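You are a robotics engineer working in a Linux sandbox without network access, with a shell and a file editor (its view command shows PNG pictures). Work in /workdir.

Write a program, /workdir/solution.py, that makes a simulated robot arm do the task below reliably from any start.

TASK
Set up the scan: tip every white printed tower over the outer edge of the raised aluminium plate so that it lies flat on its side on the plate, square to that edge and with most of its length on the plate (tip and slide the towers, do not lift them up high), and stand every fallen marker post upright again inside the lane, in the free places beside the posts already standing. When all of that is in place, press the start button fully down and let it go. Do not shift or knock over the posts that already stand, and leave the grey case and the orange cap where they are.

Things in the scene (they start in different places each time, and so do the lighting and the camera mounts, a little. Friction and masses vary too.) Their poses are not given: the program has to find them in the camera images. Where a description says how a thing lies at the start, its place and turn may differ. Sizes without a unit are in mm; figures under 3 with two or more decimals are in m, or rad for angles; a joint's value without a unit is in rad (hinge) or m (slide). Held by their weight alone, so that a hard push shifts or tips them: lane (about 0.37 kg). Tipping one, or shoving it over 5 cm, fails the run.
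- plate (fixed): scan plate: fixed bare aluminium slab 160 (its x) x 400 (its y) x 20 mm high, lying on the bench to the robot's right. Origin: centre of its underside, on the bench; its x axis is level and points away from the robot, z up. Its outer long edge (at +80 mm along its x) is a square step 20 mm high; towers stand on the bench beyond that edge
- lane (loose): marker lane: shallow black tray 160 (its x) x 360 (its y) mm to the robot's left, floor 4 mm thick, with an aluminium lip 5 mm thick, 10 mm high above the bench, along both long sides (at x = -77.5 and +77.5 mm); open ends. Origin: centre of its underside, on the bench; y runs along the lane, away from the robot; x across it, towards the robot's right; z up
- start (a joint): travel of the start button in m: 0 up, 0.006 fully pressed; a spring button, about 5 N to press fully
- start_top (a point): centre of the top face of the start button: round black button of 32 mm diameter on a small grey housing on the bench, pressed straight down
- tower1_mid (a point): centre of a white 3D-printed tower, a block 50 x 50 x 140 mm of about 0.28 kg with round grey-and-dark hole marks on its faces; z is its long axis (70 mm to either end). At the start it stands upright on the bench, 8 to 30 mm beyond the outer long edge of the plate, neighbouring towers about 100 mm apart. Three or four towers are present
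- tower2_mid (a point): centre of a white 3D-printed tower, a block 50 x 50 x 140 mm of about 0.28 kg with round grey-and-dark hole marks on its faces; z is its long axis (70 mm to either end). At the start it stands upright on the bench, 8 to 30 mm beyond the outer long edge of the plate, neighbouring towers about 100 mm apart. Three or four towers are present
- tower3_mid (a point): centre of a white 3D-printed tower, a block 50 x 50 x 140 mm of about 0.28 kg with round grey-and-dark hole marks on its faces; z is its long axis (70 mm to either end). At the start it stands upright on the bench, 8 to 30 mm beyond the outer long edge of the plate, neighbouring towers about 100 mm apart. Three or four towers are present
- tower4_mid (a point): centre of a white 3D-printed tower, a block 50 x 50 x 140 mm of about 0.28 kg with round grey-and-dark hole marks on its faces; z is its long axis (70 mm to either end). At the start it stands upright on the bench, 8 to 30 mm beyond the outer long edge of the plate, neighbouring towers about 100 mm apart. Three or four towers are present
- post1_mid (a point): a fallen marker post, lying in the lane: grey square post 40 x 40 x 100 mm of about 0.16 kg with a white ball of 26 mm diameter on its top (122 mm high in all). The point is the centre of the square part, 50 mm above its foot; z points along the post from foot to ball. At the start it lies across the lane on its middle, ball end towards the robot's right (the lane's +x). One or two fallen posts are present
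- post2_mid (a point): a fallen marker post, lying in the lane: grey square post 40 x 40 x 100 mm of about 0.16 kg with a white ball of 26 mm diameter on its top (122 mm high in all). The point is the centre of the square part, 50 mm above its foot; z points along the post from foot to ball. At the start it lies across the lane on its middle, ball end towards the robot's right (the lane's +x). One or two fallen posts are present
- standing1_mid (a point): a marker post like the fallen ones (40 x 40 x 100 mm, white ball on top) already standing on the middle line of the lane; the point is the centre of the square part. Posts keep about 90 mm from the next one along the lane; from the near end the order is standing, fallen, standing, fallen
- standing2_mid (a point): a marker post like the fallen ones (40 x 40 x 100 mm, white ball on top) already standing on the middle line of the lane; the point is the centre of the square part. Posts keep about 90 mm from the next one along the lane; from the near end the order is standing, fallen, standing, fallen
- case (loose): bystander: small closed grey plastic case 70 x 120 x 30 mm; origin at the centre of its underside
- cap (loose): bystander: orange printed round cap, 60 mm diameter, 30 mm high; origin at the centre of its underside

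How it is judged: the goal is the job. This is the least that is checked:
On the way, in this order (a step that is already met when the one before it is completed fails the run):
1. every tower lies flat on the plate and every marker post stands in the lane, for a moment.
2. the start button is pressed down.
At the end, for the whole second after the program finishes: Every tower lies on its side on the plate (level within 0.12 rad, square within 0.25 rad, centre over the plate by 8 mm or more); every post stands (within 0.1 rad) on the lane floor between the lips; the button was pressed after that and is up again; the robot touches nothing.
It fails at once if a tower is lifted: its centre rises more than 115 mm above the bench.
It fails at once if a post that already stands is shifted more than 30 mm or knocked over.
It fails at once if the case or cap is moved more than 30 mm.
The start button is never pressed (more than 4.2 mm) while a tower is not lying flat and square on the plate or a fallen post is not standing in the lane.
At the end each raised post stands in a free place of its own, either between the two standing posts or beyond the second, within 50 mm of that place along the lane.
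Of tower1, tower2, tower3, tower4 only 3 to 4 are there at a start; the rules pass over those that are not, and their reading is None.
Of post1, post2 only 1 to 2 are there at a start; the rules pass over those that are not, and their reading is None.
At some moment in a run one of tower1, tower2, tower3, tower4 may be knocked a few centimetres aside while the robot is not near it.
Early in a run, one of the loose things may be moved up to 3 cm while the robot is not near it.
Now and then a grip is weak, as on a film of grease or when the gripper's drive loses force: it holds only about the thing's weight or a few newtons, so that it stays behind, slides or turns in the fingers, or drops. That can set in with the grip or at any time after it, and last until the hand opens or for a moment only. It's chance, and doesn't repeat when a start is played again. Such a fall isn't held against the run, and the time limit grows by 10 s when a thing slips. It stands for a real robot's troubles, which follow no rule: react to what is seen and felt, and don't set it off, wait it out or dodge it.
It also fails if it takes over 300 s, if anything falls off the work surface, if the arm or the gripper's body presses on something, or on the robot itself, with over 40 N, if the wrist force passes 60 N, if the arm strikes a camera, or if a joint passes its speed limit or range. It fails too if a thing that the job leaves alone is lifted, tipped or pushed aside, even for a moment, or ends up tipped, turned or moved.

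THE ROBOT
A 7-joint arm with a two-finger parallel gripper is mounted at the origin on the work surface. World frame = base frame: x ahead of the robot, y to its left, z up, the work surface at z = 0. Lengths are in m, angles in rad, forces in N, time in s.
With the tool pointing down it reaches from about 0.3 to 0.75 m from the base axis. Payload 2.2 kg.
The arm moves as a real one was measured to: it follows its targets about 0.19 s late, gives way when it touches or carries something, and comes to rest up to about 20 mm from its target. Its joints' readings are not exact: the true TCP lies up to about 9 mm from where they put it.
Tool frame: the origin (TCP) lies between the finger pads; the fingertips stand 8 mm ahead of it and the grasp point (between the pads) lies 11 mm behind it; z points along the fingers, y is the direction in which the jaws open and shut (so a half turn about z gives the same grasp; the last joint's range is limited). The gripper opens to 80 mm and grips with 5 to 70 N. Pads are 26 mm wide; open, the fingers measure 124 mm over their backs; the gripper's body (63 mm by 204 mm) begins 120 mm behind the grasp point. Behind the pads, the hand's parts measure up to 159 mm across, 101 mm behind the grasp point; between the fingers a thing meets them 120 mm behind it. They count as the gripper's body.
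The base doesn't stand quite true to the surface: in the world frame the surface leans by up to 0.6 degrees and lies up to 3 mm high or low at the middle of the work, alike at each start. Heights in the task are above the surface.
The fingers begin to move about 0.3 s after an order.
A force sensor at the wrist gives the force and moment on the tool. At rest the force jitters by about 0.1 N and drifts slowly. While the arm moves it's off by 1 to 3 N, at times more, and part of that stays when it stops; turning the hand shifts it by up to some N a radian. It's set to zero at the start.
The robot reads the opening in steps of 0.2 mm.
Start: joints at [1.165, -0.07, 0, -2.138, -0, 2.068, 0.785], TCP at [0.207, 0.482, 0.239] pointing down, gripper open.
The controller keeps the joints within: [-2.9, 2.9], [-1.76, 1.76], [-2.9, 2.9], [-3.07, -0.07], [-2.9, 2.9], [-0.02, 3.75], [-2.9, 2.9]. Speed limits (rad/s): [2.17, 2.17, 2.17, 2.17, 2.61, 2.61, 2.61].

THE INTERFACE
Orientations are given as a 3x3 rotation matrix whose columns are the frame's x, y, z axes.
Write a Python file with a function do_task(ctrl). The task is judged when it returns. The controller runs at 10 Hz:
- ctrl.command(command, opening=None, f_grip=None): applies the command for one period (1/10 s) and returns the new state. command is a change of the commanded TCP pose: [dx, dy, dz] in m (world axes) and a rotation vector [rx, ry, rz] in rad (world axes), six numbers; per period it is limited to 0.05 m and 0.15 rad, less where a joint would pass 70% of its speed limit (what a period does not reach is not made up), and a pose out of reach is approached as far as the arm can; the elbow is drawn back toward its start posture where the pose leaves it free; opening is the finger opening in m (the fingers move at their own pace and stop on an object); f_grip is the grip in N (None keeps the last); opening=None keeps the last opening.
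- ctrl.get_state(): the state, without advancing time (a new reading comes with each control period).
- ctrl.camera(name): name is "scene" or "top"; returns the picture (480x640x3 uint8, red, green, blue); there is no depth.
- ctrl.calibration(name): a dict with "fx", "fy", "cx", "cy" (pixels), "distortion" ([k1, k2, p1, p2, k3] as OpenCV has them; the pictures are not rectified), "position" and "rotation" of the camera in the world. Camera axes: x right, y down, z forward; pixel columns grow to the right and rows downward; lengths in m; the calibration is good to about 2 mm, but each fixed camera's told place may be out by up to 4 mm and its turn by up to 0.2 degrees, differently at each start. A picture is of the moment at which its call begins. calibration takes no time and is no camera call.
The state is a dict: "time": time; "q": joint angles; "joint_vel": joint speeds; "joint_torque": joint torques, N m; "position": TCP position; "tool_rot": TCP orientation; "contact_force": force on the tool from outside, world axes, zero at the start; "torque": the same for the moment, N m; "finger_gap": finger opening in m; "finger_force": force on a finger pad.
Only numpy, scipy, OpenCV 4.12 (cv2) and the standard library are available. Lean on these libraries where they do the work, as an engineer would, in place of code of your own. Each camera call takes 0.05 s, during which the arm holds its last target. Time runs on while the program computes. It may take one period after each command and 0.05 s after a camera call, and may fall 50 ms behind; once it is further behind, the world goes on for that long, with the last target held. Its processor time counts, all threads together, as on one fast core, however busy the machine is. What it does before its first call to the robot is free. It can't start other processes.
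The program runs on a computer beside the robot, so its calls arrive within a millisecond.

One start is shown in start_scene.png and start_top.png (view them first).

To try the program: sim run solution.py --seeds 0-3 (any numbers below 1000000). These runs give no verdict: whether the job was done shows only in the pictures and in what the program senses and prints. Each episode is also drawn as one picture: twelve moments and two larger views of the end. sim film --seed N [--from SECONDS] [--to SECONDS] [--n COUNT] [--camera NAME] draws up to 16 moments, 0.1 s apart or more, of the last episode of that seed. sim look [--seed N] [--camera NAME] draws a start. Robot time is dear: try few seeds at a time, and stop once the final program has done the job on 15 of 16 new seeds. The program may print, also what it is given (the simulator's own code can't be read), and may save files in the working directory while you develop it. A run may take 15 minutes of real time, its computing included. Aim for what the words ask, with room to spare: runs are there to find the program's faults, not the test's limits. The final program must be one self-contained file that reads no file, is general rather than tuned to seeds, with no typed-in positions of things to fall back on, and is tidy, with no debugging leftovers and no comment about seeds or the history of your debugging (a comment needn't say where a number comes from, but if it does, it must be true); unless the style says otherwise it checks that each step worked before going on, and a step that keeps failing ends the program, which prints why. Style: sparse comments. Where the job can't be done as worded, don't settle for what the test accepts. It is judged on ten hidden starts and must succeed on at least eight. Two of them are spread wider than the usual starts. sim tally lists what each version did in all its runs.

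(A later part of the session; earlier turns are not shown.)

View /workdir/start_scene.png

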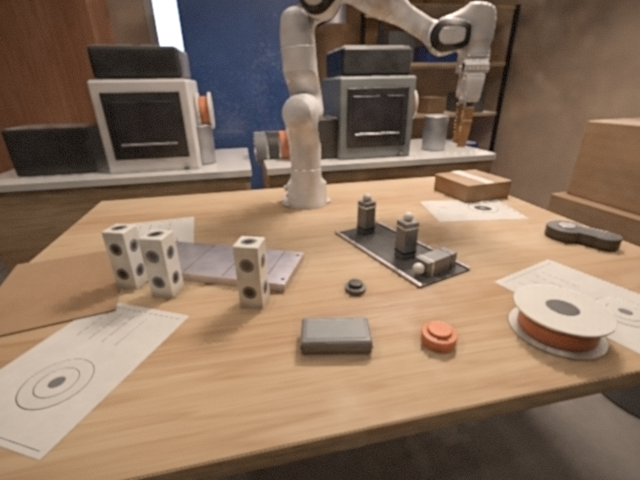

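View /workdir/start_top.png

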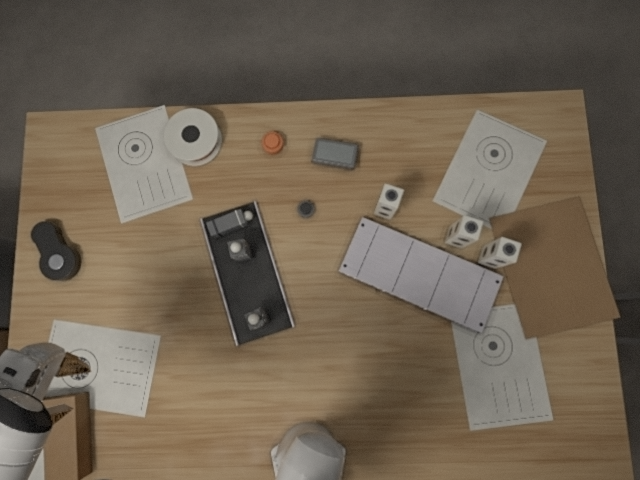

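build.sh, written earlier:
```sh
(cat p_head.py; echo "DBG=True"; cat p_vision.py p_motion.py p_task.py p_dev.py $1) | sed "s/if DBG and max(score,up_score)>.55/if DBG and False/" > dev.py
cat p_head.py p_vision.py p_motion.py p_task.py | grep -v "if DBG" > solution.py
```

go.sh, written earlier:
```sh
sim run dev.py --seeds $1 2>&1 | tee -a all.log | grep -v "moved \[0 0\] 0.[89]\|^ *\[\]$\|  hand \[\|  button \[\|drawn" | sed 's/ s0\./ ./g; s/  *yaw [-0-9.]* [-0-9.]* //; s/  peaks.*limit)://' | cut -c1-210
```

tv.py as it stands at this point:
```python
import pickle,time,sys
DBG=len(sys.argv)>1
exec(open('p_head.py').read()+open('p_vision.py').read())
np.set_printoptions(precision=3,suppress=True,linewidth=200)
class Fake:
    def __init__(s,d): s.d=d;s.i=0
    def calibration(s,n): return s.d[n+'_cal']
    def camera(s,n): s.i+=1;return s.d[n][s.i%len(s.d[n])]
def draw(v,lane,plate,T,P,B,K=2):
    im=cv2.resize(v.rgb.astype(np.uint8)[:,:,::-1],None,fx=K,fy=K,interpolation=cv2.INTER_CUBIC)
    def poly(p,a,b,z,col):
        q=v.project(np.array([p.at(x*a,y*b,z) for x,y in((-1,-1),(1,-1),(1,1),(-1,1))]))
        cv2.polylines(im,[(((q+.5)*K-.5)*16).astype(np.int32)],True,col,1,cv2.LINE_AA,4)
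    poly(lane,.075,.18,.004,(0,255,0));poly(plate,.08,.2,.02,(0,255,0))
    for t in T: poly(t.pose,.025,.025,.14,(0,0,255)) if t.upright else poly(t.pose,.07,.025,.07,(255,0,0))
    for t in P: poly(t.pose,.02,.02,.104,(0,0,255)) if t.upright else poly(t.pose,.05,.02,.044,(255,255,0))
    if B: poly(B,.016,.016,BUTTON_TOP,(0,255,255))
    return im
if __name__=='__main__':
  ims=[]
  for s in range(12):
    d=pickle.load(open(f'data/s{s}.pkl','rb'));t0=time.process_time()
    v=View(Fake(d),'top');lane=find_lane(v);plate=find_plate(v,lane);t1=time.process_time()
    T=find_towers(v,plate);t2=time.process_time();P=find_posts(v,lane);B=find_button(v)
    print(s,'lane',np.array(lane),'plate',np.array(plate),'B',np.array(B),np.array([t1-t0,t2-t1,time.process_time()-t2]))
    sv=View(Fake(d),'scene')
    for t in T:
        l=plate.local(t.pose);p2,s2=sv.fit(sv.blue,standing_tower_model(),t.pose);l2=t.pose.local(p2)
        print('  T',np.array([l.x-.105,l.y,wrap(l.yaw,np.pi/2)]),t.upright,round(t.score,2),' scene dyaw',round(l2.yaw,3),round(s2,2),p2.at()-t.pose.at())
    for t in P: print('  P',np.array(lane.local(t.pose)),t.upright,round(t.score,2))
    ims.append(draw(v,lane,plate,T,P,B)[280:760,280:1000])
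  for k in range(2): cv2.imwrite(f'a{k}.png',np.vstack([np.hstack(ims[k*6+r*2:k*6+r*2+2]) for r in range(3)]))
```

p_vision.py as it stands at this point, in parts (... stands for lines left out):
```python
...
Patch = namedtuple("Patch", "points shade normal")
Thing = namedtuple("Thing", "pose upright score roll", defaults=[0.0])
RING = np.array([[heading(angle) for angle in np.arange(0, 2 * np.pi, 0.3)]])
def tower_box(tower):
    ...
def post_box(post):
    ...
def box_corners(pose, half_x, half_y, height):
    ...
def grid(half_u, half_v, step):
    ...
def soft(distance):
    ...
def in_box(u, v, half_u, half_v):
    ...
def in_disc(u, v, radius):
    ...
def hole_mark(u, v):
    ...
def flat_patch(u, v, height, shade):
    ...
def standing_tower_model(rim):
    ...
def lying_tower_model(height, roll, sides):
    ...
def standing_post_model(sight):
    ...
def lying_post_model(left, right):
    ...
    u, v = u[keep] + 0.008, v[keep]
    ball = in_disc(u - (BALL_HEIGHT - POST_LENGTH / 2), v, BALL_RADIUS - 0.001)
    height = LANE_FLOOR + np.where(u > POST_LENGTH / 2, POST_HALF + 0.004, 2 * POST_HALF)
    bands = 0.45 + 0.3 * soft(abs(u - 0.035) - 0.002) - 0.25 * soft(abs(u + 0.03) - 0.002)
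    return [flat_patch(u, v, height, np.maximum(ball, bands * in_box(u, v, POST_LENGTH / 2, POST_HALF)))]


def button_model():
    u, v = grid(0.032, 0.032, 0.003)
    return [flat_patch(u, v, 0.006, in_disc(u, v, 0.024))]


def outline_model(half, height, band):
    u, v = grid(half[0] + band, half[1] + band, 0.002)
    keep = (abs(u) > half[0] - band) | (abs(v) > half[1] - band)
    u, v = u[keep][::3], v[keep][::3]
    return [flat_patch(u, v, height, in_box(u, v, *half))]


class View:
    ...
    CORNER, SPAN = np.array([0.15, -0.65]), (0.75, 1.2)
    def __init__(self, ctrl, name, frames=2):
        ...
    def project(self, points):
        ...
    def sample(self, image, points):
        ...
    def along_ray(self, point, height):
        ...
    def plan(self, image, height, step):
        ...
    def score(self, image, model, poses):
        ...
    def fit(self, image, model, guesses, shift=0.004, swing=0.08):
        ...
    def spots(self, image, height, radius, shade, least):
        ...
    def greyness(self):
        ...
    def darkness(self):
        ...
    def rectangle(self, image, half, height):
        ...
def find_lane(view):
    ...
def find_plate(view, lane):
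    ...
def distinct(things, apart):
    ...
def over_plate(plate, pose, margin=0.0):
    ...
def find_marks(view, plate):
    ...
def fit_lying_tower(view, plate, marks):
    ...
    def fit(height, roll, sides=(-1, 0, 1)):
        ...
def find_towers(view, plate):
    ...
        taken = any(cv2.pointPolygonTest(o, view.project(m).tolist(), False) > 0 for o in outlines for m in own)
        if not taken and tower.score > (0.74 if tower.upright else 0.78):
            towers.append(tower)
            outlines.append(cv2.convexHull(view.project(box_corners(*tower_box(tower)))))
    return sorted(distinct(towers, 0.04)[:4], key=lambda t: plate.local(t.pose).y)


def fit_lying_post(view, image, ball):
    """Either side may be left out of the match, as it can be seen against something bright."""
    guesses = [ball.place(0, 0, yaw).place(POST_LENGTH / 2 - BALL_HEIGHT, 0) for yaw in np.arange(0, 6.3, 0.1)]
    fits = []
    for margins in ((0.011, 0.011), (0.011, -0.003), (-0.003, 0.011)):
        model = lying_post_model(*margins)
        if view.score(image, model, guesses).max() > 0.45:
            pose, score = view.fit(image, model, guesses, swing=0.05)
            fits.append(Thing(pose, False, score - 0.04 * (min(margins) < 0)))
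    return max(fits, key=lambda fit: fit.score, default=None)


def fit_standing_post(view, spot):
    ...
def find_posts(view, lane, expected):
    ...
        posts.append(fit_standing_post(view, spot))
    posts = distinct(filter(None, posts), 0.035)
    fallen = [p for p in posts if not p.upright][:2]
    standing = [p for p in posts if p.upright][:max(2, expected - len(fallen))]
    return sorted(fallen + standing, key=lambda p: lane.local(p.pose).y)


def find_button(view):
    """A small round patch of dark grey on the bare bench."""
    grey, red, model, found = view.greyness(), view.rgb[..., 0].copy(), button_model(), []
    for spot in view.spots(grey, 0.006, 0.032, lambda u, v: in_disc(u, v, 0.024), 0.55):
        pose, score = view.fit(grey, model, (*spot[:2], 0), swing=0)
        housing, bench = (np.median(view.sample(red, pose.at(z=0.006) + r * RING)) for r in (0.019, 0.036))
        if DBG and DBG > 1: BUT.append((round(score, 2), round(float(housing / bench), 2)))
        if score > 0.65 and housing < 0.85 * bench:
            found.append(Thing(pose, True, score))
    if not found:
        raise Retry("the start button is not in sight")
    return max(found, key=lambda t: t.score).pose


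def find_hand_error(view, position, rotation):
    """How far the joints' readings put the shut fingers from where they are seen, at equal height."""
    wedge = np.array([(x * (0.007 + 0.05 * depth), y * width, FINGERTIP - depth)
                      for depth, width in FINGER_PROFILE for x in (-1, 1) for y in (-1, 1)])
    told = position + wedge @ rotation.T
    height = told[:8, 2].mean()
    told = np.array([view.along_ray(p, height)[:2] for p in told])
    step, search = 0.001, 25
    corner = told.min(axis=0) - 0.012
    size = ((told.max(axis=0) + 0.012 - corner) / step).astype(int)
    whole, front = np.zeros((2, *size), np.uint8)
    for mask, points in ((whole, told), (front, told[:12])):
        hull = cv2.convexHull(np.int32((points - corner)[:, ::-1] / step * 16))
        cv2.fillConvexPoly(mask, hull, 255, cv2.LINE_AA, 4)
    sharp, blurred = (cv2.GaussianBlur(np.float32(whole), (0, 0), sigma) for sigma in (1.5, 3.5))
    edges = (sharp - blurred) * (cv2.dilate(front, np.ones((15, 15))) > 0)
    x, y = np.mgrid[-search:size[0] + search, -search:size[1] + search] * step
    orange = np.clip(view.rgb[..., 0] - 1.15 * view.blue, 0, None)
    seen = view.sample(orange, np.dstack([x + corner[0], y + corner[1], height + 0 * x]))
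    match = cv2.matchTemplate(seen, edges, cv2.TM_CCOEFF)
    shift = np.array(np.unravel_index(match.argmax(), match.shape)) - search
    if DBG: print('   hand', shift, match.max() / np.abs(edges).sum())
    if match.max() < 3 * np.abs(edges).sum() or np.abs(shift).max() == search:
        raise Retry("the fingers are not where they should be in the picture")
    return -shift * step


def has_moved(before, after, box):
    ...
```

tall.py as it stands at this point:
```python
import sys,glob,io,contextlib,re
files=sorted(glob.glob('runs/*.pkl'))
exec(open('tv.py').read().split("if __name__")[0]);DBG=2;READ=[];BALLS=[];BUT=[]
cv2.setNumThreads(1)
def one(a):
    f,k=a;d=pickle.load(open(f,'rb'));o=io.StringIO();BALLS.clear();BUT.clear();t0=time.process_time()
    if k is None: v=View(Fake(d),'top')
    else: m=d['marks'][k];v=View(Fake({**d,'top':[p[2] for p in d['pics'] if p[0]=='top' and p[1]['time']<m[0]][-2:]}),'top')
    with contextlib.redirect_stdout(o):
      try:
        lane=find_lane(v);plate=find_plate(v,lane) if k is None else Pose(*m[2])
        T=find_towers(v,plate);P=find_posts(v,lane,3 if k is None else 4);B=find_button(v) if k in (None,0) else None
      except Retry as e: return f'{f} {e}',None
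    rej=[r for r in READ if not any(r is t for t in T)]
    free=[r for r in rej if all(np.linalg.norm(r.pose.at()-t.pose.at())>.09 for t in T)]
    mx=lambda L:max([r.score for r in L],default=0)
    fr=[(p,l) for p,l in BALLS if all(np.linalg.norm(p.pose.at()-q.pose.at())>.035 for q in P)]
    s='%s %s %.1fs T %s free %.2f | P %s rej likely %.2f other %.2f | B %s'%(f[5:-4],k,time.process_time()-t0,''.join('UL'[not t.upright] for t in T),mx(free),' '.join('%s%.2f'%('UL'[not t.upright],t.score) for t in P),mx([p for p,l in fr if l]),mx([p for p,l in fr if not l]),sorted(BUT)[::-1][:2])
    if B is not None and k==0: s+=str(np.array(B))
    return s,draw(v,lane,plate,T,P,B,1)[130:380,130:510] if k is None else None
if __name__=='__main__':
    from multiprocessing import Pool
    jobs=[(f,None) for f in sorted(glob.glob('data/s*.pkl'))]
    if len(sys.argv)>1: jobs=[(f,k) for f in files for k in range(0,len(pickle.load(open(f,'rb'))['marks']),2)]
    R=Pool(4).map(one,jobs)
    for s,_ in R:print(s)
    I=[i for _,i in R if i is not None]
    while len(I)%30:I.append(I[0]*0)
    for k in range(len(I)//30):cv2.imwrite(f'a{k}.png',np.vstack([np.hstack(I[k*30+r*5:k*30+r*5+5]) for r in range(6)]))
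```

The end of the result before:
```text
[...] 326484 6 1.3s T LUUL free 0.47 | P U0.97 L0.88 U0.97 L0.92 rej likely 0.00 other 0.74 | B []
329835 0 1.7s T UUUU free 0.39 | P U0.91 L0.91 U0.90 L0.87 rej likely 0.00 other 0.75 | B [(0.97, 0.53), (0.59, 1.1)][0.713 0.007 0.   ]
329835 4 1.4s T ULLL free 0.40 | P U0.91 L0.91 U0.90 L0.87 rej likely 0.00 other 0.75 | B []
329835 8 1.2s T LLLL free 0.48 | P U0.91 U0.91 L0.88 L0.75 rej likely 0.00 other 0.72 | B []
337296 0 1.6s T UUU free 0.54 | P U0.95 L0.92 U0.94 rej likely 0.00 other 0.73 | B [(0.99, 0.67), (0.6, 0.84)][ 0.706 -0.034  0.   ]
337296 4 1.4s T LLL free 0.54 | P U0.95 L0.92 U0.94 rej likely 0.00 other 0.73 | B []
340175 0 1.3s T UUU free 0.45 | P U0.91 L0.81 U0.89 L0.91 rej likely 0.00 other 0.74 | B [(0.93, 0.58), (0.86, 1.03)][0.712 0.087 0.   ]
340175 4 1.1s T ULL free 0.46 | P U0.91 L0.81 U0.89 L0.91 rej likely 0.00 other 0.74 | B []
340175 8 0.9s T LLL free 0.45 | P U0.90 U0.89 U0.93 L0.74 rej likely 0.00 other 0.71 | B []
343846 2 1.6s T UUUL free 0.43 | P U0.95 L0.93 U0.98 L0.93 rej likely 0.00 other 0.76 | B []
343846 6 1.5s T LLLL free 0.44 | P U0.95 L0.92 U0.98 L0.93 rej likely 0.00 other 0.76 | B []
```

```bash
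cd /workdir; python3 - <<'E'
s=open('p_vision.py').read()
a=s.index("def button_model");b=s.index("def outline_model")
s=s[:a]+'''def housing_model():
    u, v = grid(0.032, 0.032, 0.003)
    return [flat_patch(u, v, 0.006, in_disc(u, v, 0.024))]


def button_rim_model():
    u, v = grid(0.02, 0.02, 0.002)
    return [flat_patch(u, v, BUTTON_TOP, soft(abs(np.hypot(u, v) - 0.0155) - 0.001))]


'''+s[b:]
s=s.replace("button_model(), []","housing_model(), []")
s=s.replace("""    return max(found, key=lambda t: t.score).pose
""","""    rough = max(found, key=lambda t: t.score).pose
    edges = np.hypot(cv2.Sobel(view.blue, -1, 1, 0), cv2.Sobel(view.blue, -1, 0, 1))
    guesses = [rough.place(x, y) for x, y in zip(*grid(0.012, 0.012, 0.002))]
    return view.fit(edges, button_rim_model(), guesses, shift=0.002, swing=0)[0]
""")
open('p_vision.py','w').write(s)
E
cat > t5.py <<'E'
import glob
exec(open('tv.py').read().split("if __name__")[0]);DBG=2;BALLS=[];BUT=[]
o=[];o2=[]
for f in sorted(glob.glob('data/s*.pkl')):
    v=View(Fake(pickle.load(open(f,'rb'))),'top');b=find_button(v)
    X,Y=np.mgrid[40:-40:-.5,40:-40:-.5]*.001
    z=np.clip(v.sample(v.rgb,np.dstack([X+b.x,Y+b.y,X*0+BUTTON_TOP]))*1.4,0,255)[:,:,::-1].astype(np.uint8).copy();cv2.circle(z,(80,80),32,(0,255,0),1);o.append(z)
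    if len(o2)<12:
        BALLS.clear();lane=find_lane(v);P=find_posts(v,lane,3)
        p=max([p for p,l in BALLS if not l],key=lambda p:p.score).pose
        X,Y=np.mgrid[80:-80:-1,80:-80:-1]*.001
        o2.append(np.clip(v.sample(v.rgb,p.at(z=.044)+X[...,None]*heading(p.yaw)+Y[...,None]*heading(p.yaw+np.pi/2))*1.4,0,255)[:,:,::-1].astype(np.uint8))
while len(o)%12:o.append(o[0]*0)
o+=o2
cv2.imwrite('a.png',np.vstack([np.hstack(o[i:i+12]) for i in range(0,len(o),12)]))
E
python3 t5.py
```

View /workdir/a.png

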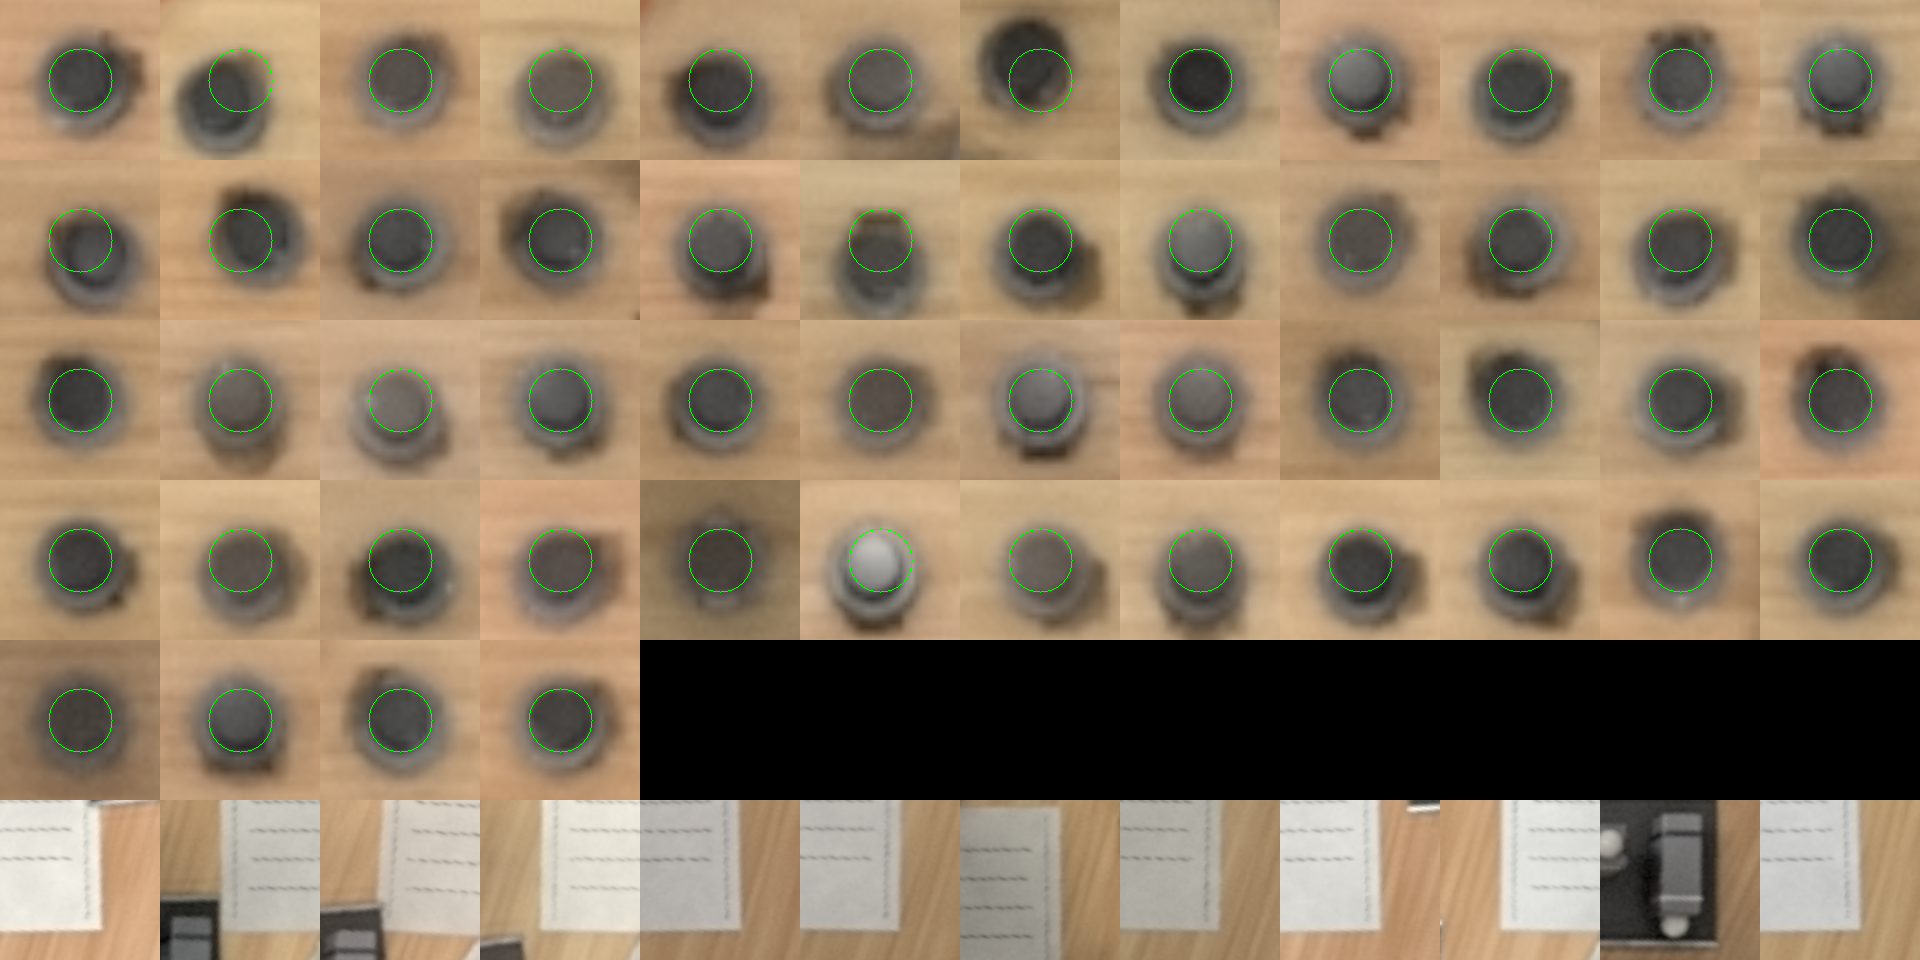

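```bash
cd /workdir; python3 - <<'E'
s=open('p_vision.py').read()
a=s.index("def button_rim_model");b=s.index("def outline_model")
s=s[:a]+'''def button_top_model():
    u, v = grid(0.021, 0.021, 0.002)
    keep = np.hypot(u, v) < 0.0215
    return [flat_patch(u[keep], v[keep], BUTTON_TOP, -in_disc(u[keep], v[keep], 0.016))]


'''+s[b:]
a=s.index("    edges = np.hypot(");b=s.index("def find_hand_error")
s=s[:a]+'''    guesses = [rough.place(x, y) for x, y in zip(*grid(0.012, 0.012, 0.001))]
    top = view.score(view.blue, button_top_model(), guesses)  # negative if the top glares
    return guesses[np.argmax(view.score(grey, model, guesses) + 0.6 * np.maximum(top, -0.5 * top))]


'''+s[b:]
s=s.replace("""            fits.append(Thing(pose, False, score - 0.04 * (min(margins) < 0)))
""","""            seen, shade = view.sample(image, model[0].points[None] @ turn(pose.yaw * UP).T + pose.at())[0], model[0].shade
            if np.median(seen[shade == 1]) > 1.12 * np.median(seen[shade == 0.45]):
                fits.append(Thing(pose, False, score - 0.04 * (min(margins) < 0)))
            if DBG and DBG > 1 and score > .8: RAT.append(np.median(seen[shade == 1]) / np.median(seen[shade == 0.45]))
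""")
open('p_vision.py','w').write(s)
s=open('tall.py').read().replace("BUT=[]","BUT=[];RAT=[]").replace("BUT.clear()","BUT.clear();RAT.clear()").replace("    if B is not None and k==0","    s+=' ratio %.2f'%min(RAT,default=9)\n    if B is not None and k==0")
open('tall.py','w').write(s)
E
sed -i 's/BUT=\[\]/BUT=[];RAT=[]/; s/if len(o2)<12:/if False:/' t5.py; export OMP_NUM_THREADS=1; python3 t5.py; python3 tall.py | sed 's/| B.*ratio/ratio/;s/None//'; python3 tall.py runs | sed 's/| B.*ratio/ratio/' | awk 'NR%2==0'
```

View /workdir/a.png

```text
s0  2.4s T UUUU free 0.56 | P U0.97 U0.93 L0.91 rej likely 0.00 other 0.58 ratio 1.36
s1  1.8s T UUU free 0.55 | P U0.95 L0.94 U0.97 L0.91 rej likely 0.46 other 0.58 ratio 1.51
s10  2.2s T UUUU free 0.42 | P U0.96 L0.95 U0.96 L0.92 rej likely 0.00 other 0.57 ratio 1.40
s100  1.8s T UUUU free 0.47 | P U0.97 L0.95 U0.96 L0.91 rej likely 0.00 other 0.56 ratio 1.38
s101  2.1s T UUU free 0.59 | P U0.98 L0.94 U0.98 rej likely 0.00 other 0.58 ratio 1.84
s102  1.6s T UUUU free 0.49 | P U0.96 L0.89 U0.94 L0.93 rej likely 0.00 other 0.58 ratio 1.41
s103  1.8s T UUU free 0.58 | P U0.91 L0.91 U0.93 L0.91 rej likely 0.00 other 0.57 ratio 1.47
s104  1.6s T UUUU free 0.66 | P U0.97 L0.96 U0.97 L0.93 rej likely 0.00 other 0.55 ratio 1.67
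s105  2.7s T UUU free 0.48 | P U0.94 L0.90 U0.89 L0.86 rej likely 0.00 other 0.57 ratio 1.19
s106  2.2s T UUU free 0.53 | P U0.93 L0.81 U0.94 L0.92 rej likely 0.00 other 0.55 ratio 1.19
s107  1.4s T UUU free 0.56 | P U0.94 L0.89 U0.95 L0.91 rej likely 0.00 other 0.65 ratio 1.28
s108  1.7s T UUU free 0.53 | P U0.96 L0.84 U0.91 L0.91 rej likely 0.00 other 0.55 ratio 1.32
s109  2.7s T UUUU free 0.46 | P U0.96 L0.93 U0.98 L0.90 rej likely 0.00 other 0.59 ratio 1.69
s11  1.6s T UUU free 0.57 | P U0.98 L0.94 U0.98 rej likely 0.00 other 0.60 ratio 1.76
s110  1.7s T UUUU free 0.61 | P U0.97 L0.95 U0.96 L0.93 rej likely 0.00 other 0.55 ratio 1.49
s111  1.1s T UUU free 0.56 | P U0.96 L0.94 U0.97 rej likely 0.00 other 0.60 ratio 1.90
s112  1.8s T UUUU free 0.51 | P U0.93 L0.84 U0.92 L0.88 rej likely 0.00 other 0.57 ratio 1.52
s113  2.3s T UUU free 0.61 | P U0.94 L0.90 U0.98 L0.94 rej likely 0.00 other 0.53 ratio 1.83
s114  1.6s T UUU free 0.51 | P U0.91 L0.82 U0.88 rej likely 0.00 other 0.63 ratio 1.18
s115  1.7s T UUUU free 0.48 | P U0.95 L0.93 U0.92 L0.86 rej likely 0.00 other 0.59 ratio 1.43
s116  1.5s T UUU free 0.58 | P U0.98 L0.92 U0.97 rej likely 0.00 other 0.56 ratio 1.40
s117  1.9s T UUU free 0.57 | P U0.97 L0.93 U0.94 rej likely 0.00 other 0.60 ratio 1.44
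s118  1.3s T UUUU free 0.60 | P U0.97 L0.86 U0.94 rej likely 0.00 other 0.53 ratio 1.44
s119  2.2s T UUUU free 0.56 | P U0.98 L0.91 U0.98 rej likely 0.00 other 0.57 ratio 1.76
s120  1.9s T UUU free 0.50 | P U0.96 L0.94 U0.98 L0.93 rej likely 0.00 other 0.54 ratio 1.43
s121  1.9s T UUU free 0.48 | P U0.94 L0.89 U0.90 L0.87 rej likely 0.00 other 0.56 ratio 1.40
s122  2.2s T UUUU free 0.55 | P U0.95 U0.93 L0.87 rej likely 0.00 other 0.59 ratio 1.24
s123  1.8s T UUU free 0.56 | P U0.93 L0.90 U0.90 L0.83 rej likely 0.00 other 0.56 ratio 1.21
s124  1.8s T UUUU free 0.49 | P U0.97 L0.88 U0.97 L0.93 rej likely 0.00 other 0.55 ratio 1.49
s125  1.8s T UUUU free 0.44 | P U0.94 L0.87 U0.94 L0.92 rej likely 0.00 other 0.49 ratio 1.21
s126  2.0s T UUU free 0.55 | P U0.94 L0.93 U0.92 L0.93 rej likely 0.00 other 0.59 ratio 1.32
s127  1.8s T UUU free 0.52 | P U0.96 U0.94 L0.92 rej likely 0.00 other 0.59 ratio 1.47
s128  1.7s T UUU free 0.57 | P U0.98 L0.94 U0.98 L0.89 rej likely 0.00 other 0.55 ratio 1.89
s129  1.7s T UUU free 0.56 | P U0.97 U0.98 L0.90 rej likely 0.00 other 0.59 ratio 1.78
s130  1.7s T UUUU free 0.50 | P U0.92 L0.85 U0.90 L0.86 rej likely 0.00 other 0.53 ratio 1.18
s131  1.4s T UUU free 0.43 | P U0.96 L0.92 U0.97 L0.89 rej likely 0.00 other 0.56 ratio 1.61
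s132  1.8s T UUU free 0.55 | P U0.94 L0.87 U0.93 rej likely 0.00 other 0.54 ratio 1.23
s133  1.6s T UUUU free 0.43 | P U0.94 L0.90 U0.93 L0.92 rej likely 0.00 other 0.54 ratio 1.28
s134  1.5s T UUUU free 0.59 | P U0.96 U0.96 L0.95 rej likely 0.00 other 0.54 ratio 1.50
s135  1.4s T UUUU free 0.48 | P U0.95 L0.90 U0.92 L0.91 rej likely 0.00 other 0.47 ratio 1.23
s136  1.4s T UUUU free 0.49 | P U0.92 U0.97 L0.91 rej likely 0.00 other 0.56 ratio 1.48
s137  1.9s T UUUU free 0.49 | P U0.96 L0.92 U0.94 L0.93 rej likely 0.00 other 0.56 ratio 1.52
s138  1.6s T UUU free 0.54 | P U0.93 L0.92 U0.90 rej likely 0.00 other 0.60 ratio 1.22
s139  1.1s T UUU free 0.51 | P U0.94 L0.90 U0.91 rej likely 0.45 other 0.53 ratio 1.49
s2  1.7s T UUUU free 0.50 | P U0.90 L0.85 U0.88 L0.80 rej likely 0.00 other 0.63 ratio 1.16
s3  1.8s T UUUU free 0.40 | P U0.91 L0.91 U0.90 rej likely 0.00 other 0.58 ratio 1.07
s4  1.4s T UUU free 0.58 | P U0.96 U0.96 L0.93 rej likely 0.00 other 0.53 ratio 1.93
s5  2.1s T UUUU free 0.57 | P U0.95 L0.92 U0.94 L0.91 rej likely 0.00 other 0.55 ratio 1.31
s6  1.7s T UUUU free 0.43 | P U0.94 L0.92 U0.98 L0.93 rej likely 0.00 other 0.57 ratio 1.04
s7  1.1s T UUU free 0.60 | P U0.95 U0.93 L0.93 rej likely 0.00 other 0.57 ratio 1.42
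s8  2.1s T UUUU free 0.68 | P U0.94 L0.94 U0.97 L0.86 rej likely 0.00 other 0.55 ratio 1.42
s9  1.9s T UUUU free 0.54 | P U0.94 L0.92 U0.91 L0.89 rej likely 0.00 other 0.52 ratio 1.23
306891 2 1.4s T UUL free 0.56 | P U0.95 L0.94 U0.97 L0.91 rej likely 0.44 other 0.59 ratio 1.53
306891 6 1.2s T LLL free 0.55 | P U0.95 U0.96 U0.97 L0.91 rej likely 0.00 other 0.61 ratio 1.60
314957 0 1.8s T UUUU free 0.54 | P U0.94 L0.92 U0.91 L0.89 rej likely 0.00 other 0.52 ratio 1.24[0.701 0.038 0.   ]
314957 4 1.4s T ULLL free 0.50 | P U0.92 L0.91 U0.90 L0.88 rej likely 0.00 other 0.53 ratio 1.23
314957 8 1.1s T LLLL free 0.53 | P U0.92 U0.92 U0.90 L0.88 rej likely 0.00 other 0.55 ratio 1.21
315794 0 1.9s T UUUU free 0.56 | P U0.95 L0.92 U0.94 L0.91 rej likely 0.00 other 0.55 ratio 1.31[0.641 0.056 0.   ]
315794 4 1.4s T UUUL free 0.56 | P U0.96 L0.92 U0.94 L0.91 rej likely 0.00 other 0.58 ratio 1.31
315794 8 1.5s T LULL free 0.57 | P U0.95 L0.91 U0.93 L0.91 rej likely 0.00 other 0.58 ratio 1.30
315794 12 1.1s T LLLL free 0.56 | P U0.96 U0.94 U0.94 L0.89 rej likely 0.00 other 0.61 ratio 1.43
316571 0 1.3s T UUUU free 0.49 | P U0.90 L0.85 U0.88 L0.80 rej likely 0.00 other 0.58 ratio 1.18[0.687 0.08  0.   ]
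316571 4 1.2s T ULLL free 0.43 | P U0.90 L0.84 U0.88 L0.80 rej likely 0.00 other 0.63 ratio 1.17
316571 8 1.1s T LLLL free 0.41 | P U0.90 U0.90 U0.88 U0.85 rej likely 0.00 other 0.58 ratio 9.00
326484 0 1.9s T UUUU free 0.45 | P U0.97 L0.88 U0.96 L0.92 rej likely 0.00 other 0.54 ratio 1.60[0.605 0.027 0.   ]
326484 4 1.1s T LUUL free 0.45 | P U0.97 L0.88 U0.96 L0.92 rej likely 0.00 other 0.54 ratio 1.60
326484 8 1.2s T LUUL free 0.45 | P U0.97 L0.88 U0.96 L0.92 rej likely 0.00 other 0.54 ratio 1.60
329835 2 1.4s T UUUL free 0.40 | P U0.91 L0.91 U0.90 rej likely 0.00 other 0.58 ratio 1.07
329835 6 1.2s T LLLL free 0.40 | P U0.92 L0.91 U0.90 rej likely 0.00 other 0.58 ratio 1.07
329835 10 1.1s T LLLL free 0.49 | P U0.91 U0.91 U0.91 U0.88 rej likely 0.00 other 0.59 ratio 9.00
337296 2 1.4s T UUL free 0.55 | P U0.95 L0.92 U0.93 rej likely 0.00 other 0.51 ratio 1.52
337296 6 1.1s T LLL free 0.55 | P U0.95 U0.94 U0.94 rej likely 0.00 other 0.54 ratio 9.00
340175 2 1.1s T UUL free 0.45 | P U0.91 L0.81 U0.89 L0.91 rej likely 0.00 other 0.62 ratio 1.13
340175 6 1.0s T LLL free 0.45 | P U0.90 U0.89 U0.89 L0.91 rej likely 0.00 other 0.62 ratio 1.19
343846 0 1.9s T UUUU free 0.43 | P U0.94 L0.92 U0.98 L0.93 rej likely 0.00 other 0.57 ratio 1.04[0.651 0.026 0.   ]
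343846 4 1.7s T UULL free 0.43 | P U0.95 L0.92 U0.98 L0.93 rej likely 0.00 other 0.56 ratio 1.03
343846 8 1.0s T LLLL free 0.41 | P U0.94 U0.97 U0.98 U0.97 rej likely 0.00 other 0.56 ratio 1.06
```

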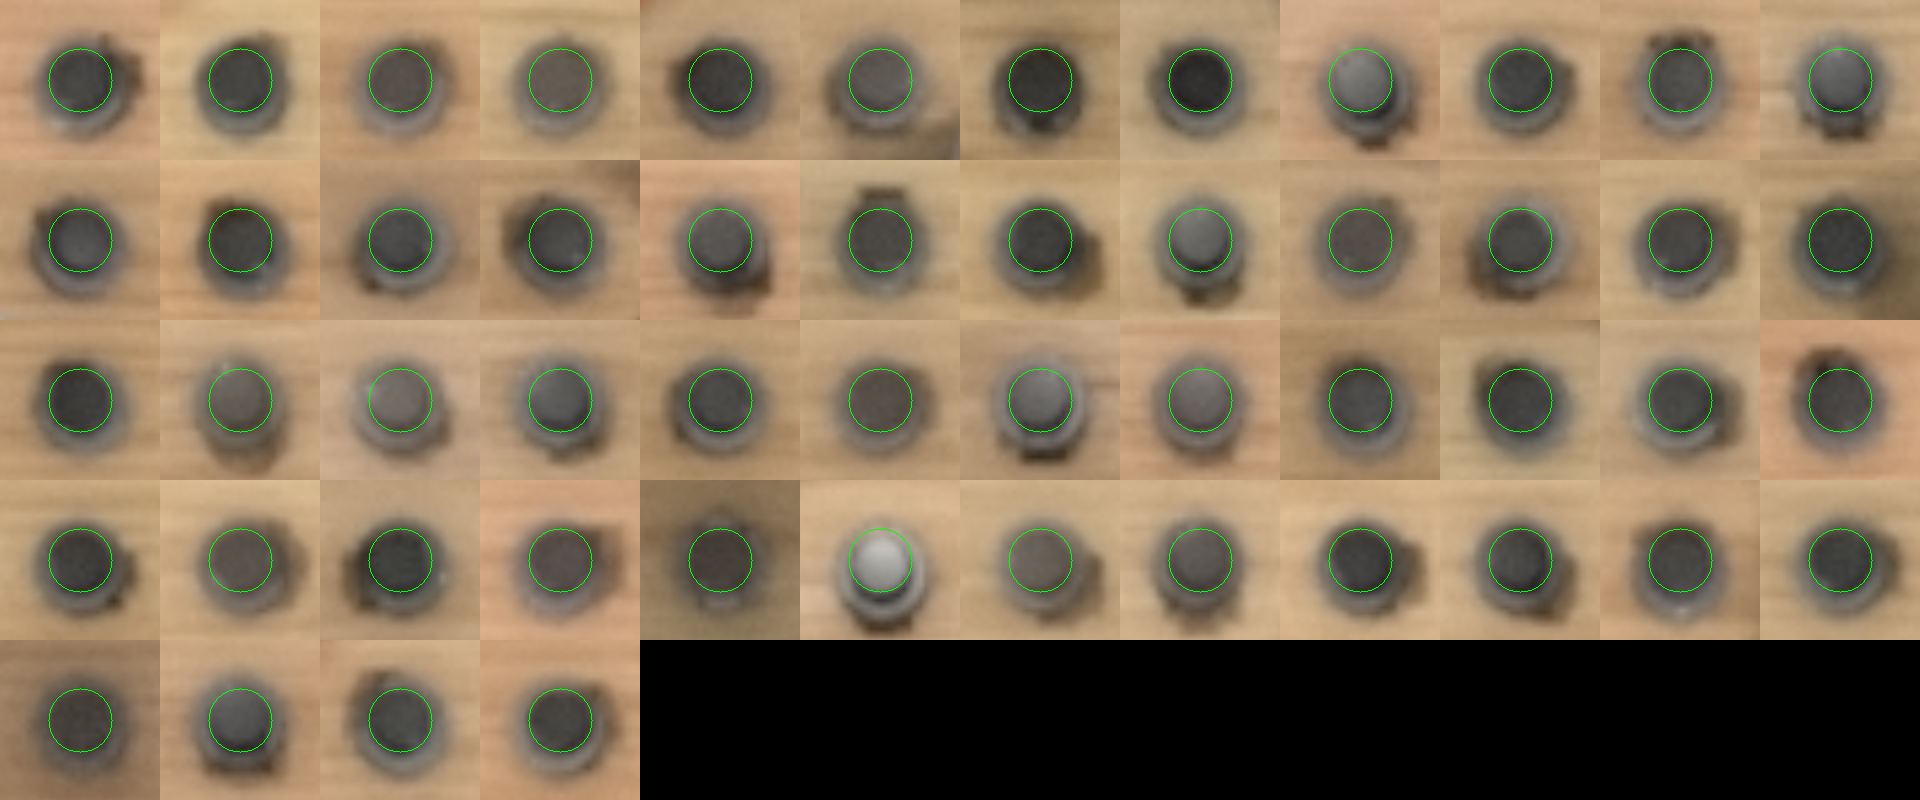

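```bash
cd /workdir; python3 - <<'E'
s=open('p_vision.py').read()
a=s.index("def fit_lying_post");b=s.index("def find_button")
s=s[:a]+'''def fit_lying_post(view, image, lane, ball):
    """Either side may be left out of the match, as it can be seen against something bright."""
    guesses = [ball.place(0, 0, yaw).place(POST_LENGTH / 2 - BALL_HEIGHT, 0) for yaw in np.arange(0, 6.3, 0.1)]
    fits = []
    for margins in ((0.011, 0.011), (0.011, -0.003), (-0.003, 0.011)):
        model = lying_post_model(*margins)
        if view.score(image, model, guesses).max() < 0.5:
            continue
        pose, score = view.fit(image, model, guesses, swing=0.05)
        score -= 0.04 * (min(margins) < 0)
        white, body = (np.median(view.sample(image, p + 0.006 * RING))
                       for p in (ball.at(z=LANE_FLOOR + POST_HALF), pose.at(z=LANE_FLOOR + 2 * POST_HALF)))
        across_middle = np.all(np.abs(lane.local(pose)) < (0.025, 0.17, 0.35))
        if DBG and DBG > 1: BALLS.append((Thing(pose, False, score), across_middle)) if white > 1.15 * body else 0
        if score > (0.64 if across_middle else 0.73 if white > 1.15 * body else 0.81):
            fits.append(Thing(pose, False, score))
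    return max(fits, key=lambda fit: fit.score, default=None)


def fit_standing_post(view, spot):
    model = standing_post_model(spot - view.eye)
    pose, score = view.fit(view.blue, model, (*spot[:2], 0), swing=0)
    seen, shade = view.sample(view.blue, pose.at() + model[0].points[None])[0], model[0].shade
    stands_out = np.median(seen[shade == 1]) > 1.2 * np.percentile(seen[shade == 0], 85)
    return Thing(pose, True, score) if stands_out and score > 0.75 else None


def find_posts(view, lane, expected):
    """Posts by their white balls, in order along the lane. A lying one's x points to its ball."""
    floor = np.median(view.sample(view.blue, np.array([[lane.at(x, y) for x, y in zip(*grid(0.06, 0.16, 0.02))]])))
    image = floor + view.greyness() * (view.blue - floor)  # the bench made as dark as the lane
    posts = []
    for spot in view.spots(image, LANE_FLOOR + BALL_HEIGHT, 0.016, lambda u, v: in_disc(u, v, 0.012), 0.25):
        ball = Pose(*view.along_ray(spot, LANE_FLOOR + POST_HALF)[:2], 0)
        near = np.all(np.abs(lane.local(ball)[:2]) < (0.19, 0.27))
        if near and view.sample(image, spot[None, None])[0, 0] > 1.4 * floor:
            posts.append(fit_lying_post(view, image, lane, ball) or fit_standing_post(view, spot))
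    posts = distinct(filter(None, posts), 0.035)
    fallen = [p for p in posts if not p.upright][:2]
    standing = [p for p in posts if p.upright][:max(2, expected - len(fallen))]
    return sorted(fallen + standing, key=lambda p: lane.local(p.pose).y)


'''+s[b:]
open('p_vision.py','w').write(s)
E
export OMP_NUM_THREADS=1; (python3 tall.py; python3 tall.py runs) > tall.out; python3 - <<'E'
import re,collections
L=open('/workdir/tall.out').read().splitlines()
print(len(L),collections.Counter(''.join(re.findall(r'([UL])0\.',l)) for l in L))
print('min L',sorted(re.findall(r'L(0\.\d+)',' '.join(L)))[:4],'min U',sorted(re.findall(r'U(0\.\d+)',' '.join(L)))[:4],'rej',max(re.findall(r'likely (\S+)',' '.join(L))),max(re.findall(r'other (\S+)',' '.join(L))),max(re.findall(r' (\S+)s T',' '.join(L))))
print([l[:60] for l in L if l.startswith(('s3 ','s112','s6 '))])
E
sh build.sh; sh go.sh 12,15,16,17
```

```text
102 Counter({'ULUL': 66, 'ULU': 14, 'UUL': 8, 'UUUU': 8, 'UUUL': 5, 'UUU': 1})
min L ['0.80', '0.80', '0.80', '0.80'] min U ['0.85', '0.85', '0.88', '0.88'] rej 0.55 0.66 2.4
['s112 None 1.8s T UUUU free 0.51 | P U0.93 L0.84 U0.92 L0.88 ', 's3 None 1.6s T UUUU free 0.40 | P U0.91 L0.91 U0.90 L0.87 re', 's6 None 1.7s T UUUU free 0.43 | P U0.94 L0.92 U0.98 L0.93 re']
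seed 12: ran (178.91 s, 10.81 s of it while the program computed)
 {'wrist_N': 14.08, 'joint_speed': 0.73}
  printed:
 T U(117 -152 -0.01 .83) U(123 -45 -0.09 .88) U(127 55 0.11 .91) U(117 154 0.08 .92)  P U(-1 -138 1.34 .97) L(-5 -39 0.01 .88) U(8 42 1.34 .96) L(-2 137 0.06 .92)
      2.1 s: measure hand
    hand error [ 0.0047 -0.0028  0.0035] 0.006724333996876705 -0.009610532681644727
 T U(117 -152 -0.01 .83) U(123 -45 -0.09 .88) U(127 55 0.11 .91) U(117 154 0.08 .92)  P U(-1 -138 1.34 .97) L(-5 -39 0.01 .88) U(8 42 1.34 .96) L(-2 137 0.06 .92)
     17.6 s: tip tower
         [array([0.028, 0.076])]
 T U(117 -152 -0.01 .84) U(181 0 -0.22 .85) U(127 55 0.10 .91) L(7 136 -0.03 .98)  P U(-1 -137 1.34 .97) L(-5 -39 0.01 .88) U(8 43 1.34 .96) L(-2 137 0.06 .92)
     36.6 s: tip tower
         [array([0.085, 0.076])]
 T L(6 -129 -0.01 .98) U(181 0 -0.22 .85) U(127 55 0.09 .91) L(7 136 -0.03 .98)  P U(-1 -138 1.34 .97) L(-5 -39 0.01 .88) U(8 42 1.34 .96) L(-2 137 0.06 .92)
     56.9 s: shift tower
         [array([0.02, 0.07])]
 T L(6 -129 -0.01 .98) U(124 -40 0.07 .88) U(127 55 0.11 .91) L(7 136 -0.03 .98)  P U(-1 -138 1.34 .97) L(-5 -39 0.01 .88) U(8 42 1.34 .96) L(-2 137 0.06 .92)
     74.5 s: tip tower
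         [array([0.023, 0.073])]
 T L(6 -129 -0.01 .98) U(124 -40 0.08 .87) L(5 49 -0.02 .99) L(7 136 -0.03 .99)  P U(-1 -137 1.34 .97) L(-5 -39 0.01 .88) U(8 43 1.34 .96) L(-2 137 0.06 .92)
     93.8 s: tip tower
         [array([0.064, 0.076])]
 T L(6 -129 -0.01 .98) L(5 -41 -0.03 .99) L(5 49 -0.02 .99) L(7 136 -0.03 .99)  P U(-1 -137 1.34 .97) L(-5 -39 0.01 .88) U(8 43 1.34 .96) L(-2 137 0.06 .92)
    113.6 s: raise post
         [array([0.015, 0.059])]
        place -47.104867119957994 aim [0.436  0.2333 0.025  0.2441 1.1345] 0.6204461622389601 0.6461397202201133
    set down after 0.007475750212233415
 T L(6 -129 -0.01 .98) L(5 -41 -0.03 .99) L(5 49 -0.02 .99) L(7 136 -0.03 .99)  P U(-1 -138 1.34 .97) U(17 -53 1.34 .97) U(8 42 1.34 .96) L(-2 137 0.06 .92)
    131.7 s: raise post
         [array([0.019, 0.066])]
        place 132.41088898972498 aim [0.6071 0.2791 0.025  0.2936 0.7854] 0.8226063246232442 0.921686298630355
      setback: the grip was lost
 T L(6 -129 -0.01 .98) L(5 -41 -0.03 .99) L(5 49 -0.02 .99) L(7 136 -0.03 .99)  P U(-1 -138 1.34 .97) U(17 -53 1.34 .97) U(8 42 1.34 .97) L(-0 128 -0.05 .90)
    146.4 s: raise post
         [array([0.019, 0.064])]
        place 132.41088898972498 aim [0.5963 0.2748 0.025  0.1811 1.1345] 0.8095544117553405 0.8656302984185199
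    set down after 0.011243278315058863
 T L(6 -129 -0.01 .98) L(5 -41 -0.03 .99) L(5 49 -0.02 .99) L(7 136 -0.03 .99)  P U(-1 -138 1.34 .97) U(16 -54 1.34 .97) U(8 42 1.34 .97) U(13 128 1.34 .96)
    165.2 s: press button
    button bottom -0.00810932223960157 travel 0.007204394364433014 [0.605  0.0265 0.    ]
 T L(6 -129 -0.01 .98) L(5 -41 -0.03 .99) L(5 49 -0.02 .99) L(7 136 -0.03 .99)  P U(-1 -138 1.34 .97) U(16 -54 1.34 .97) U(7 42 1.34 .97) U(13 128 1.34 .96)
    done: the towers lie on the plate, the posts stand, start was pressed
    saved 326484
seed 15: ran (151.32 s, 8.07 s of it while the program computed)
 {'wrist_N': 14.23, 'joint_speed': 0.71}
  printed:
 T U(125 -146 0.11 .91) U(122 -53 0.14 .86) U(121 54 0.14 .86) U(129 153 0.02 .93)  P U(-3 -137 1.28 .95) U(-7 38 1.28 .95) L(-2 123 -0.11 .95)
      1.7 s: measure hand
    hand error [ 0.0055 -0.0031  0.0035] 0.006768649577164502 -0.011298754888061485
 T U(125 -146 0.13 .90) U(122 -53 0.14 .85) U(121 54 0.15 .84) U(129 153 0.02 .92)  P U(-3 -136 1.28 .95) U(-7 39 1.28 .94) L(-2 124 -0.11 .95)
     17.2 s: tip tower
         [array([0.025, 0.075])]
 T U(125 -146 0.12 .90) U(122 -53 0.14 .84) U(121 54 0.15 .84) L(5 138 -0.02 .98)  P U(-3 -136 1.27 .95) U(-7 39 1.27 .94) L(-2 124 -0.11 .95)
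     36.4 s: tip tower
         [array([0.034, 0.076])]
       moved [15 -5] 0.2306583
      setback: something was moved while the arm was on its way
 T U(125 -146 0.13 .90) U(122 -53 0.15 .85) U(197 58 0.25 .82) L(5 138 -0.02 .98)  P U(-3 -136 1.28 .95) U(-7 39 1.28 .95) L(-2 124 -0.11 .94)
     42.7 s: tip tower
         [array([0.021, 0.071])]
 T U(125 -146 0.14 .91) L(5 -40 -0.01 .98) U(197 58 0.24 .82) L(5 138 -0.02 .98)  P U(-3 -136 1.27 .95) U(-7 39 1.27 .94) L(-2 124 -0.11 .94)
     62.5 s: tip tower
         [array([0.075, 0.076])]
 T L(5 -129 -0.03 .98) L(5 -40 -0.01 .98) U(197 58 0.24 .82) L(5 138 -0.02 .98)  P U(-3 -136 1.28 .95) U(-7 39 1.28 .95) L(-2 124 -0.11 .94)
     82.6 s: shift tower
         [array([0.112, 0.076])]
 T L(5 -129 -0.03 .98) L(5 -40 -0.01 .98) U(119 54 0.01 .82) L(5 138 -0.02 .98)  P U(-3 -136 1.27 .95) U(-7 39 1.27 .95) L(-2 124 -0.11 .95)
    100.0 s: tip tower
         [array([0.059, 0.076])]
 T L(5 -129 -0.03 .99) L(5 -40 -0.01 .98) L(7 47 -0.02 .98) L(5 138 -0.02 .98)  P U(-3 -136 1.28 .95) U(-7 39 1.28 .95) L(-2 124 -0.11 .94)
    119.5 s: raise post
         [array([0.018, 0.066])]
        place 128.715768655088 aim [0.5909 0.1573 0.025  0.1876 0.9599] 0.7905206785834521 0.7783788975068785
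    set down after 0.012919776670579405
 T L(5 -129 -0.03 .98) L(5 -40 -0.01 .98) L(7 47 -0.02 .98) L(5 138 -0.02 .98)  P U(-2 -136 1.28 .95) U(-7 39 1.28 .95) U(30 128 1.28 .95)
    138.0 s: press button
    button bottom -0.008233372838646946 travel 0.007888617377930854 [0.5835 0.0335 0.    ]
 T L(5 -129 -0.03 .98) L(5 -40 -0.01 .98) L(7 47 -0.02 .98) L(5 138 -0.02 .98)  P U(-3 -136 1.27 .95) U(-7 39 1.27 .95) U(31 128 1.27 .95)
    done: the towers lie on the plate, the posts stand, start was pressed
    saved 312178
seed 16: ran (145.17 s, 9.18 s of it while the program computed)
 {'wrist_N': 14.18, 'joint_speed': 0.71}
  printed:
 T U(118 -147 0.15 .90) U(127 -53 -0.07 .92) U(132 49 -0.01 .94) U(117 149 0.01 .85)  P U(5 -126 1.13 .98) L(4 -32 0.03 .92) U(5 57 1.13 .98) L(-1 139 0.03 .92)
      2.1 s: measure hand
    hand error [0.007  0.0022 0.003 ] 0.0049316079699090526 -0.01128295626474856
 T U(118 -147 0.15 .89) U(127 -53 -0.07 .91) U(132 49 -0.01 .94) U(117 149 0.01 .86)  P U(4 -126 1.13 .98) L(4 -32 0.02 .92) U(5 56 1.13 .98) L(-1 139 0.02 .92)
     17.5 s: tip tower
         [array([0.028, 0.076])]
 T U(118 -147 0.15 .89) U(127 -53 -0.07 .92) U(132 49 -0.01 .94) L(7 136 -0.02 .98)  P U(5 -126 1.13 .98) L(4 -32 0.03 .92) U(5 57 1.13 .98) L(-1 139 0.03 .92)
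     36.2 s: tip tower
         [array([0.03 , 0.076])]
 T U(118 -147 0.15 .89) U(127 -53 -0.07 .92) L(5 46 -0.02 .98) L(7 136 -0.02 .98)  P U(5 -126 1.13 .98) L(4 -32 0.03 .92) U(5 57 1.13 .98) L(-1 139 0.03 .92)
     55.2 s: tip tower
         [array([0.019, 0.069])]
 T U(118 -147 0.15 .90) L(6 -43 0.00 .99) L(5 46 -0.02 .98) L(7 136 -0.02 .98)  P U(5 -126 1.13 .98) L(4 -32 0.03 .92) U(5 57 1.13 .98) L(-1 139 0.03 .92)
     74.7 s: tip tower
         [array([0.07 , 0.076])]
 T L(6 -131 -0.02 .99) L(6 -42 0.00 .99) L(5 46 -0.02 .98) L(7 136 -0.02 .98)  P U(5 -126 1.13 .98) L(4 -32 0.03 .92) U(5 57 1.13 .98) L(-2 140 0.02 .92)
     94.7 s: raise post
         [array([0.017, 0.066])]
        place -34.451463641172204 aim [0.4218 0.2119 0.025  0.4691 1.1345] 0.6803693889815573 0.5785784044892575
    set down after 0.011418715992263448
 T L(6 -131 -0.02 .99) L(6 -42 0.00 .99) L(5 46 -0.01 .98) L(7 136 -0.02 .98)  P U(5 -126 1.13 .98) U(15 -40 1.13 .98) U(5 56 1.13 .98) L(-2 139 0.03 .92)
    113.4 s: raise post
         [array([0.017, 0.066])]
        place 145.0 aim [0.5742 0.2903 0.025  0.4686 1.1345] 0.8827723877338014 0.8148553515510812
    set down after 0.010145283228091106
 T L(6 -131 -0.02 .99) L(6 -42 0.00 .99) L(5 46 -0.01 .98) L(7 136 -0.02 .98)  P U(5 -138 1.13 .98) U(15 -52 1.13 .98) U(5 44 1.13 .98) U(15 130 1.13 .98)
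    131.9 s: press button
    button bottom -0.006552154872825747 travel 0.006383171571578791 [0.583 0.066 0.   ]
 T L(6 -131 -0.02 .99) L(6 -42 0.00 .99) L(5 46 -0.02 .98) L(7 136 -0.02 .98)  P U(5 -138 1.13 .98) U(15 -52 1.13 .98) U(5 44 1.13 .98) U(15 130 1.13 .98)
    done: the towers lie on the plate, the posts stand, start was pressed
    saved 318230
seed 17: ran (143.22 s, 7.47 s of it while the program computed)
 {'wrist_N': 14.17, 'joint_speed': 0.71}
  printed:
 T U(117 -143 -0.17 .92) U(125 -47 -0.14 .91) U(118 51 -0.04 .93) U(132 155 -0.08 .93)  P U(-5 -135 1.20 .95) U(-2 39 1.20 .94) L(-1 136 0.11 .91)
      1.6 s: measure hand
    hand error [ 0.0084 -0.0066  0.0032] 0.006114924837434315 -0.010626886762430088
 T U(117 -143 -0.17 .92) U(125 -47 -0.14 .91) U(118 51 -0.04 .93) U(132 155 -0.08 .93)  P U(-5 -135 1.20 .96) U(-1 39 1.20 .94) L(-1 136 0.11 .91)
     16.7 s: tip tower
         [array([0.031, 0.076])]
 T U(117 -143 -0.17 .92) U(125 -47 -0.14 .91) U(118 51 -0.04 .93) L(5 136 -0.01 .99)  P U(-5 -135 1.20 .96) U(-1 39 1.20 .94) L(-1 136 0.11 .91)
     35.5 s: tip tower
         [array([0.025, 0.075])]
 T U(117 -143 -0.17 .92) U(125 -47 -0.13 .91) L(-44 23 0.02 .99) L(5 136 -0.01 .99)  P U(-4 -136 1.20 .96) U(-1 39 1.20 .94) L(-1 136 0.10 .91)
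     54.5 s: tip tower
         [array([0.025, 0.075])]
 T L(8 -131 -0.01 .99) U(125 -47 -0.13 .91) L(-44 23 0.02 .99) L(5 136 -0.01 .99)  P U(-4 -136 1.20 .96) U(-1 38 1.20 .94) L(-1 136 0.11 .92)
     74.5 s: shift tower
         [array([0.043, 0.076])]
 T L(8 -131 -0.00 .99) U(125 -47 -0.12 .91) L(-1 48 0.02 .99) L(5 136 -0.01 .99)  P U(-4 -136 1.20 .96) U(-1 39 1.20 .94) L(-1 136 0.11 .92)
     91.2 s: tip tower
         [array([0.06 , 0.076])]
 T L(8 -131 -0.01 .99) L(6 -42 -0.01 .99) L(-1 48 0.02 .99) L(5 136 -0.01 .99)  P U(-4 -136 1.20 .96) U(-1 38 1.20 .94) L(-1 136 0.11 .91)
    110.8 s: raise post
         [array([0.018, 0.066])]
        place 128.49931792282473 aim [0.6021 0.1369 0.025  0.4751 0.9599] 0.9001198808236132 0.7286859618338962
    set down after 0.014337558446426618
 T L(8 -131 -0.01 .99) L(6 -42 -0.01 .99) L(-1 48 0.02 .99) L(5 136 -0.01 .99)  P U(-4 -136 1.20 .96) U(-1 39 1.20 .94) U(11 126 1.20 .95)
    129.4 s: press button
    button bottom -0.007374769376745041 travel 0.006924520914587437 [ 0.681  -0.0365  0.    ]
 T L(8 -131 -0.01 .99) L(6 -42 -0.01 .99) L(-1 48 0.02 .99) L(5 136 -0.01 .99)  P U(-4 -136 1.20 .96) U(-1 39 1.20 .94) U(11 125 1.20 .95)
    done: the towers lie on the plate, the posts stand, start was pressed
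    saved 345001
4 run
```

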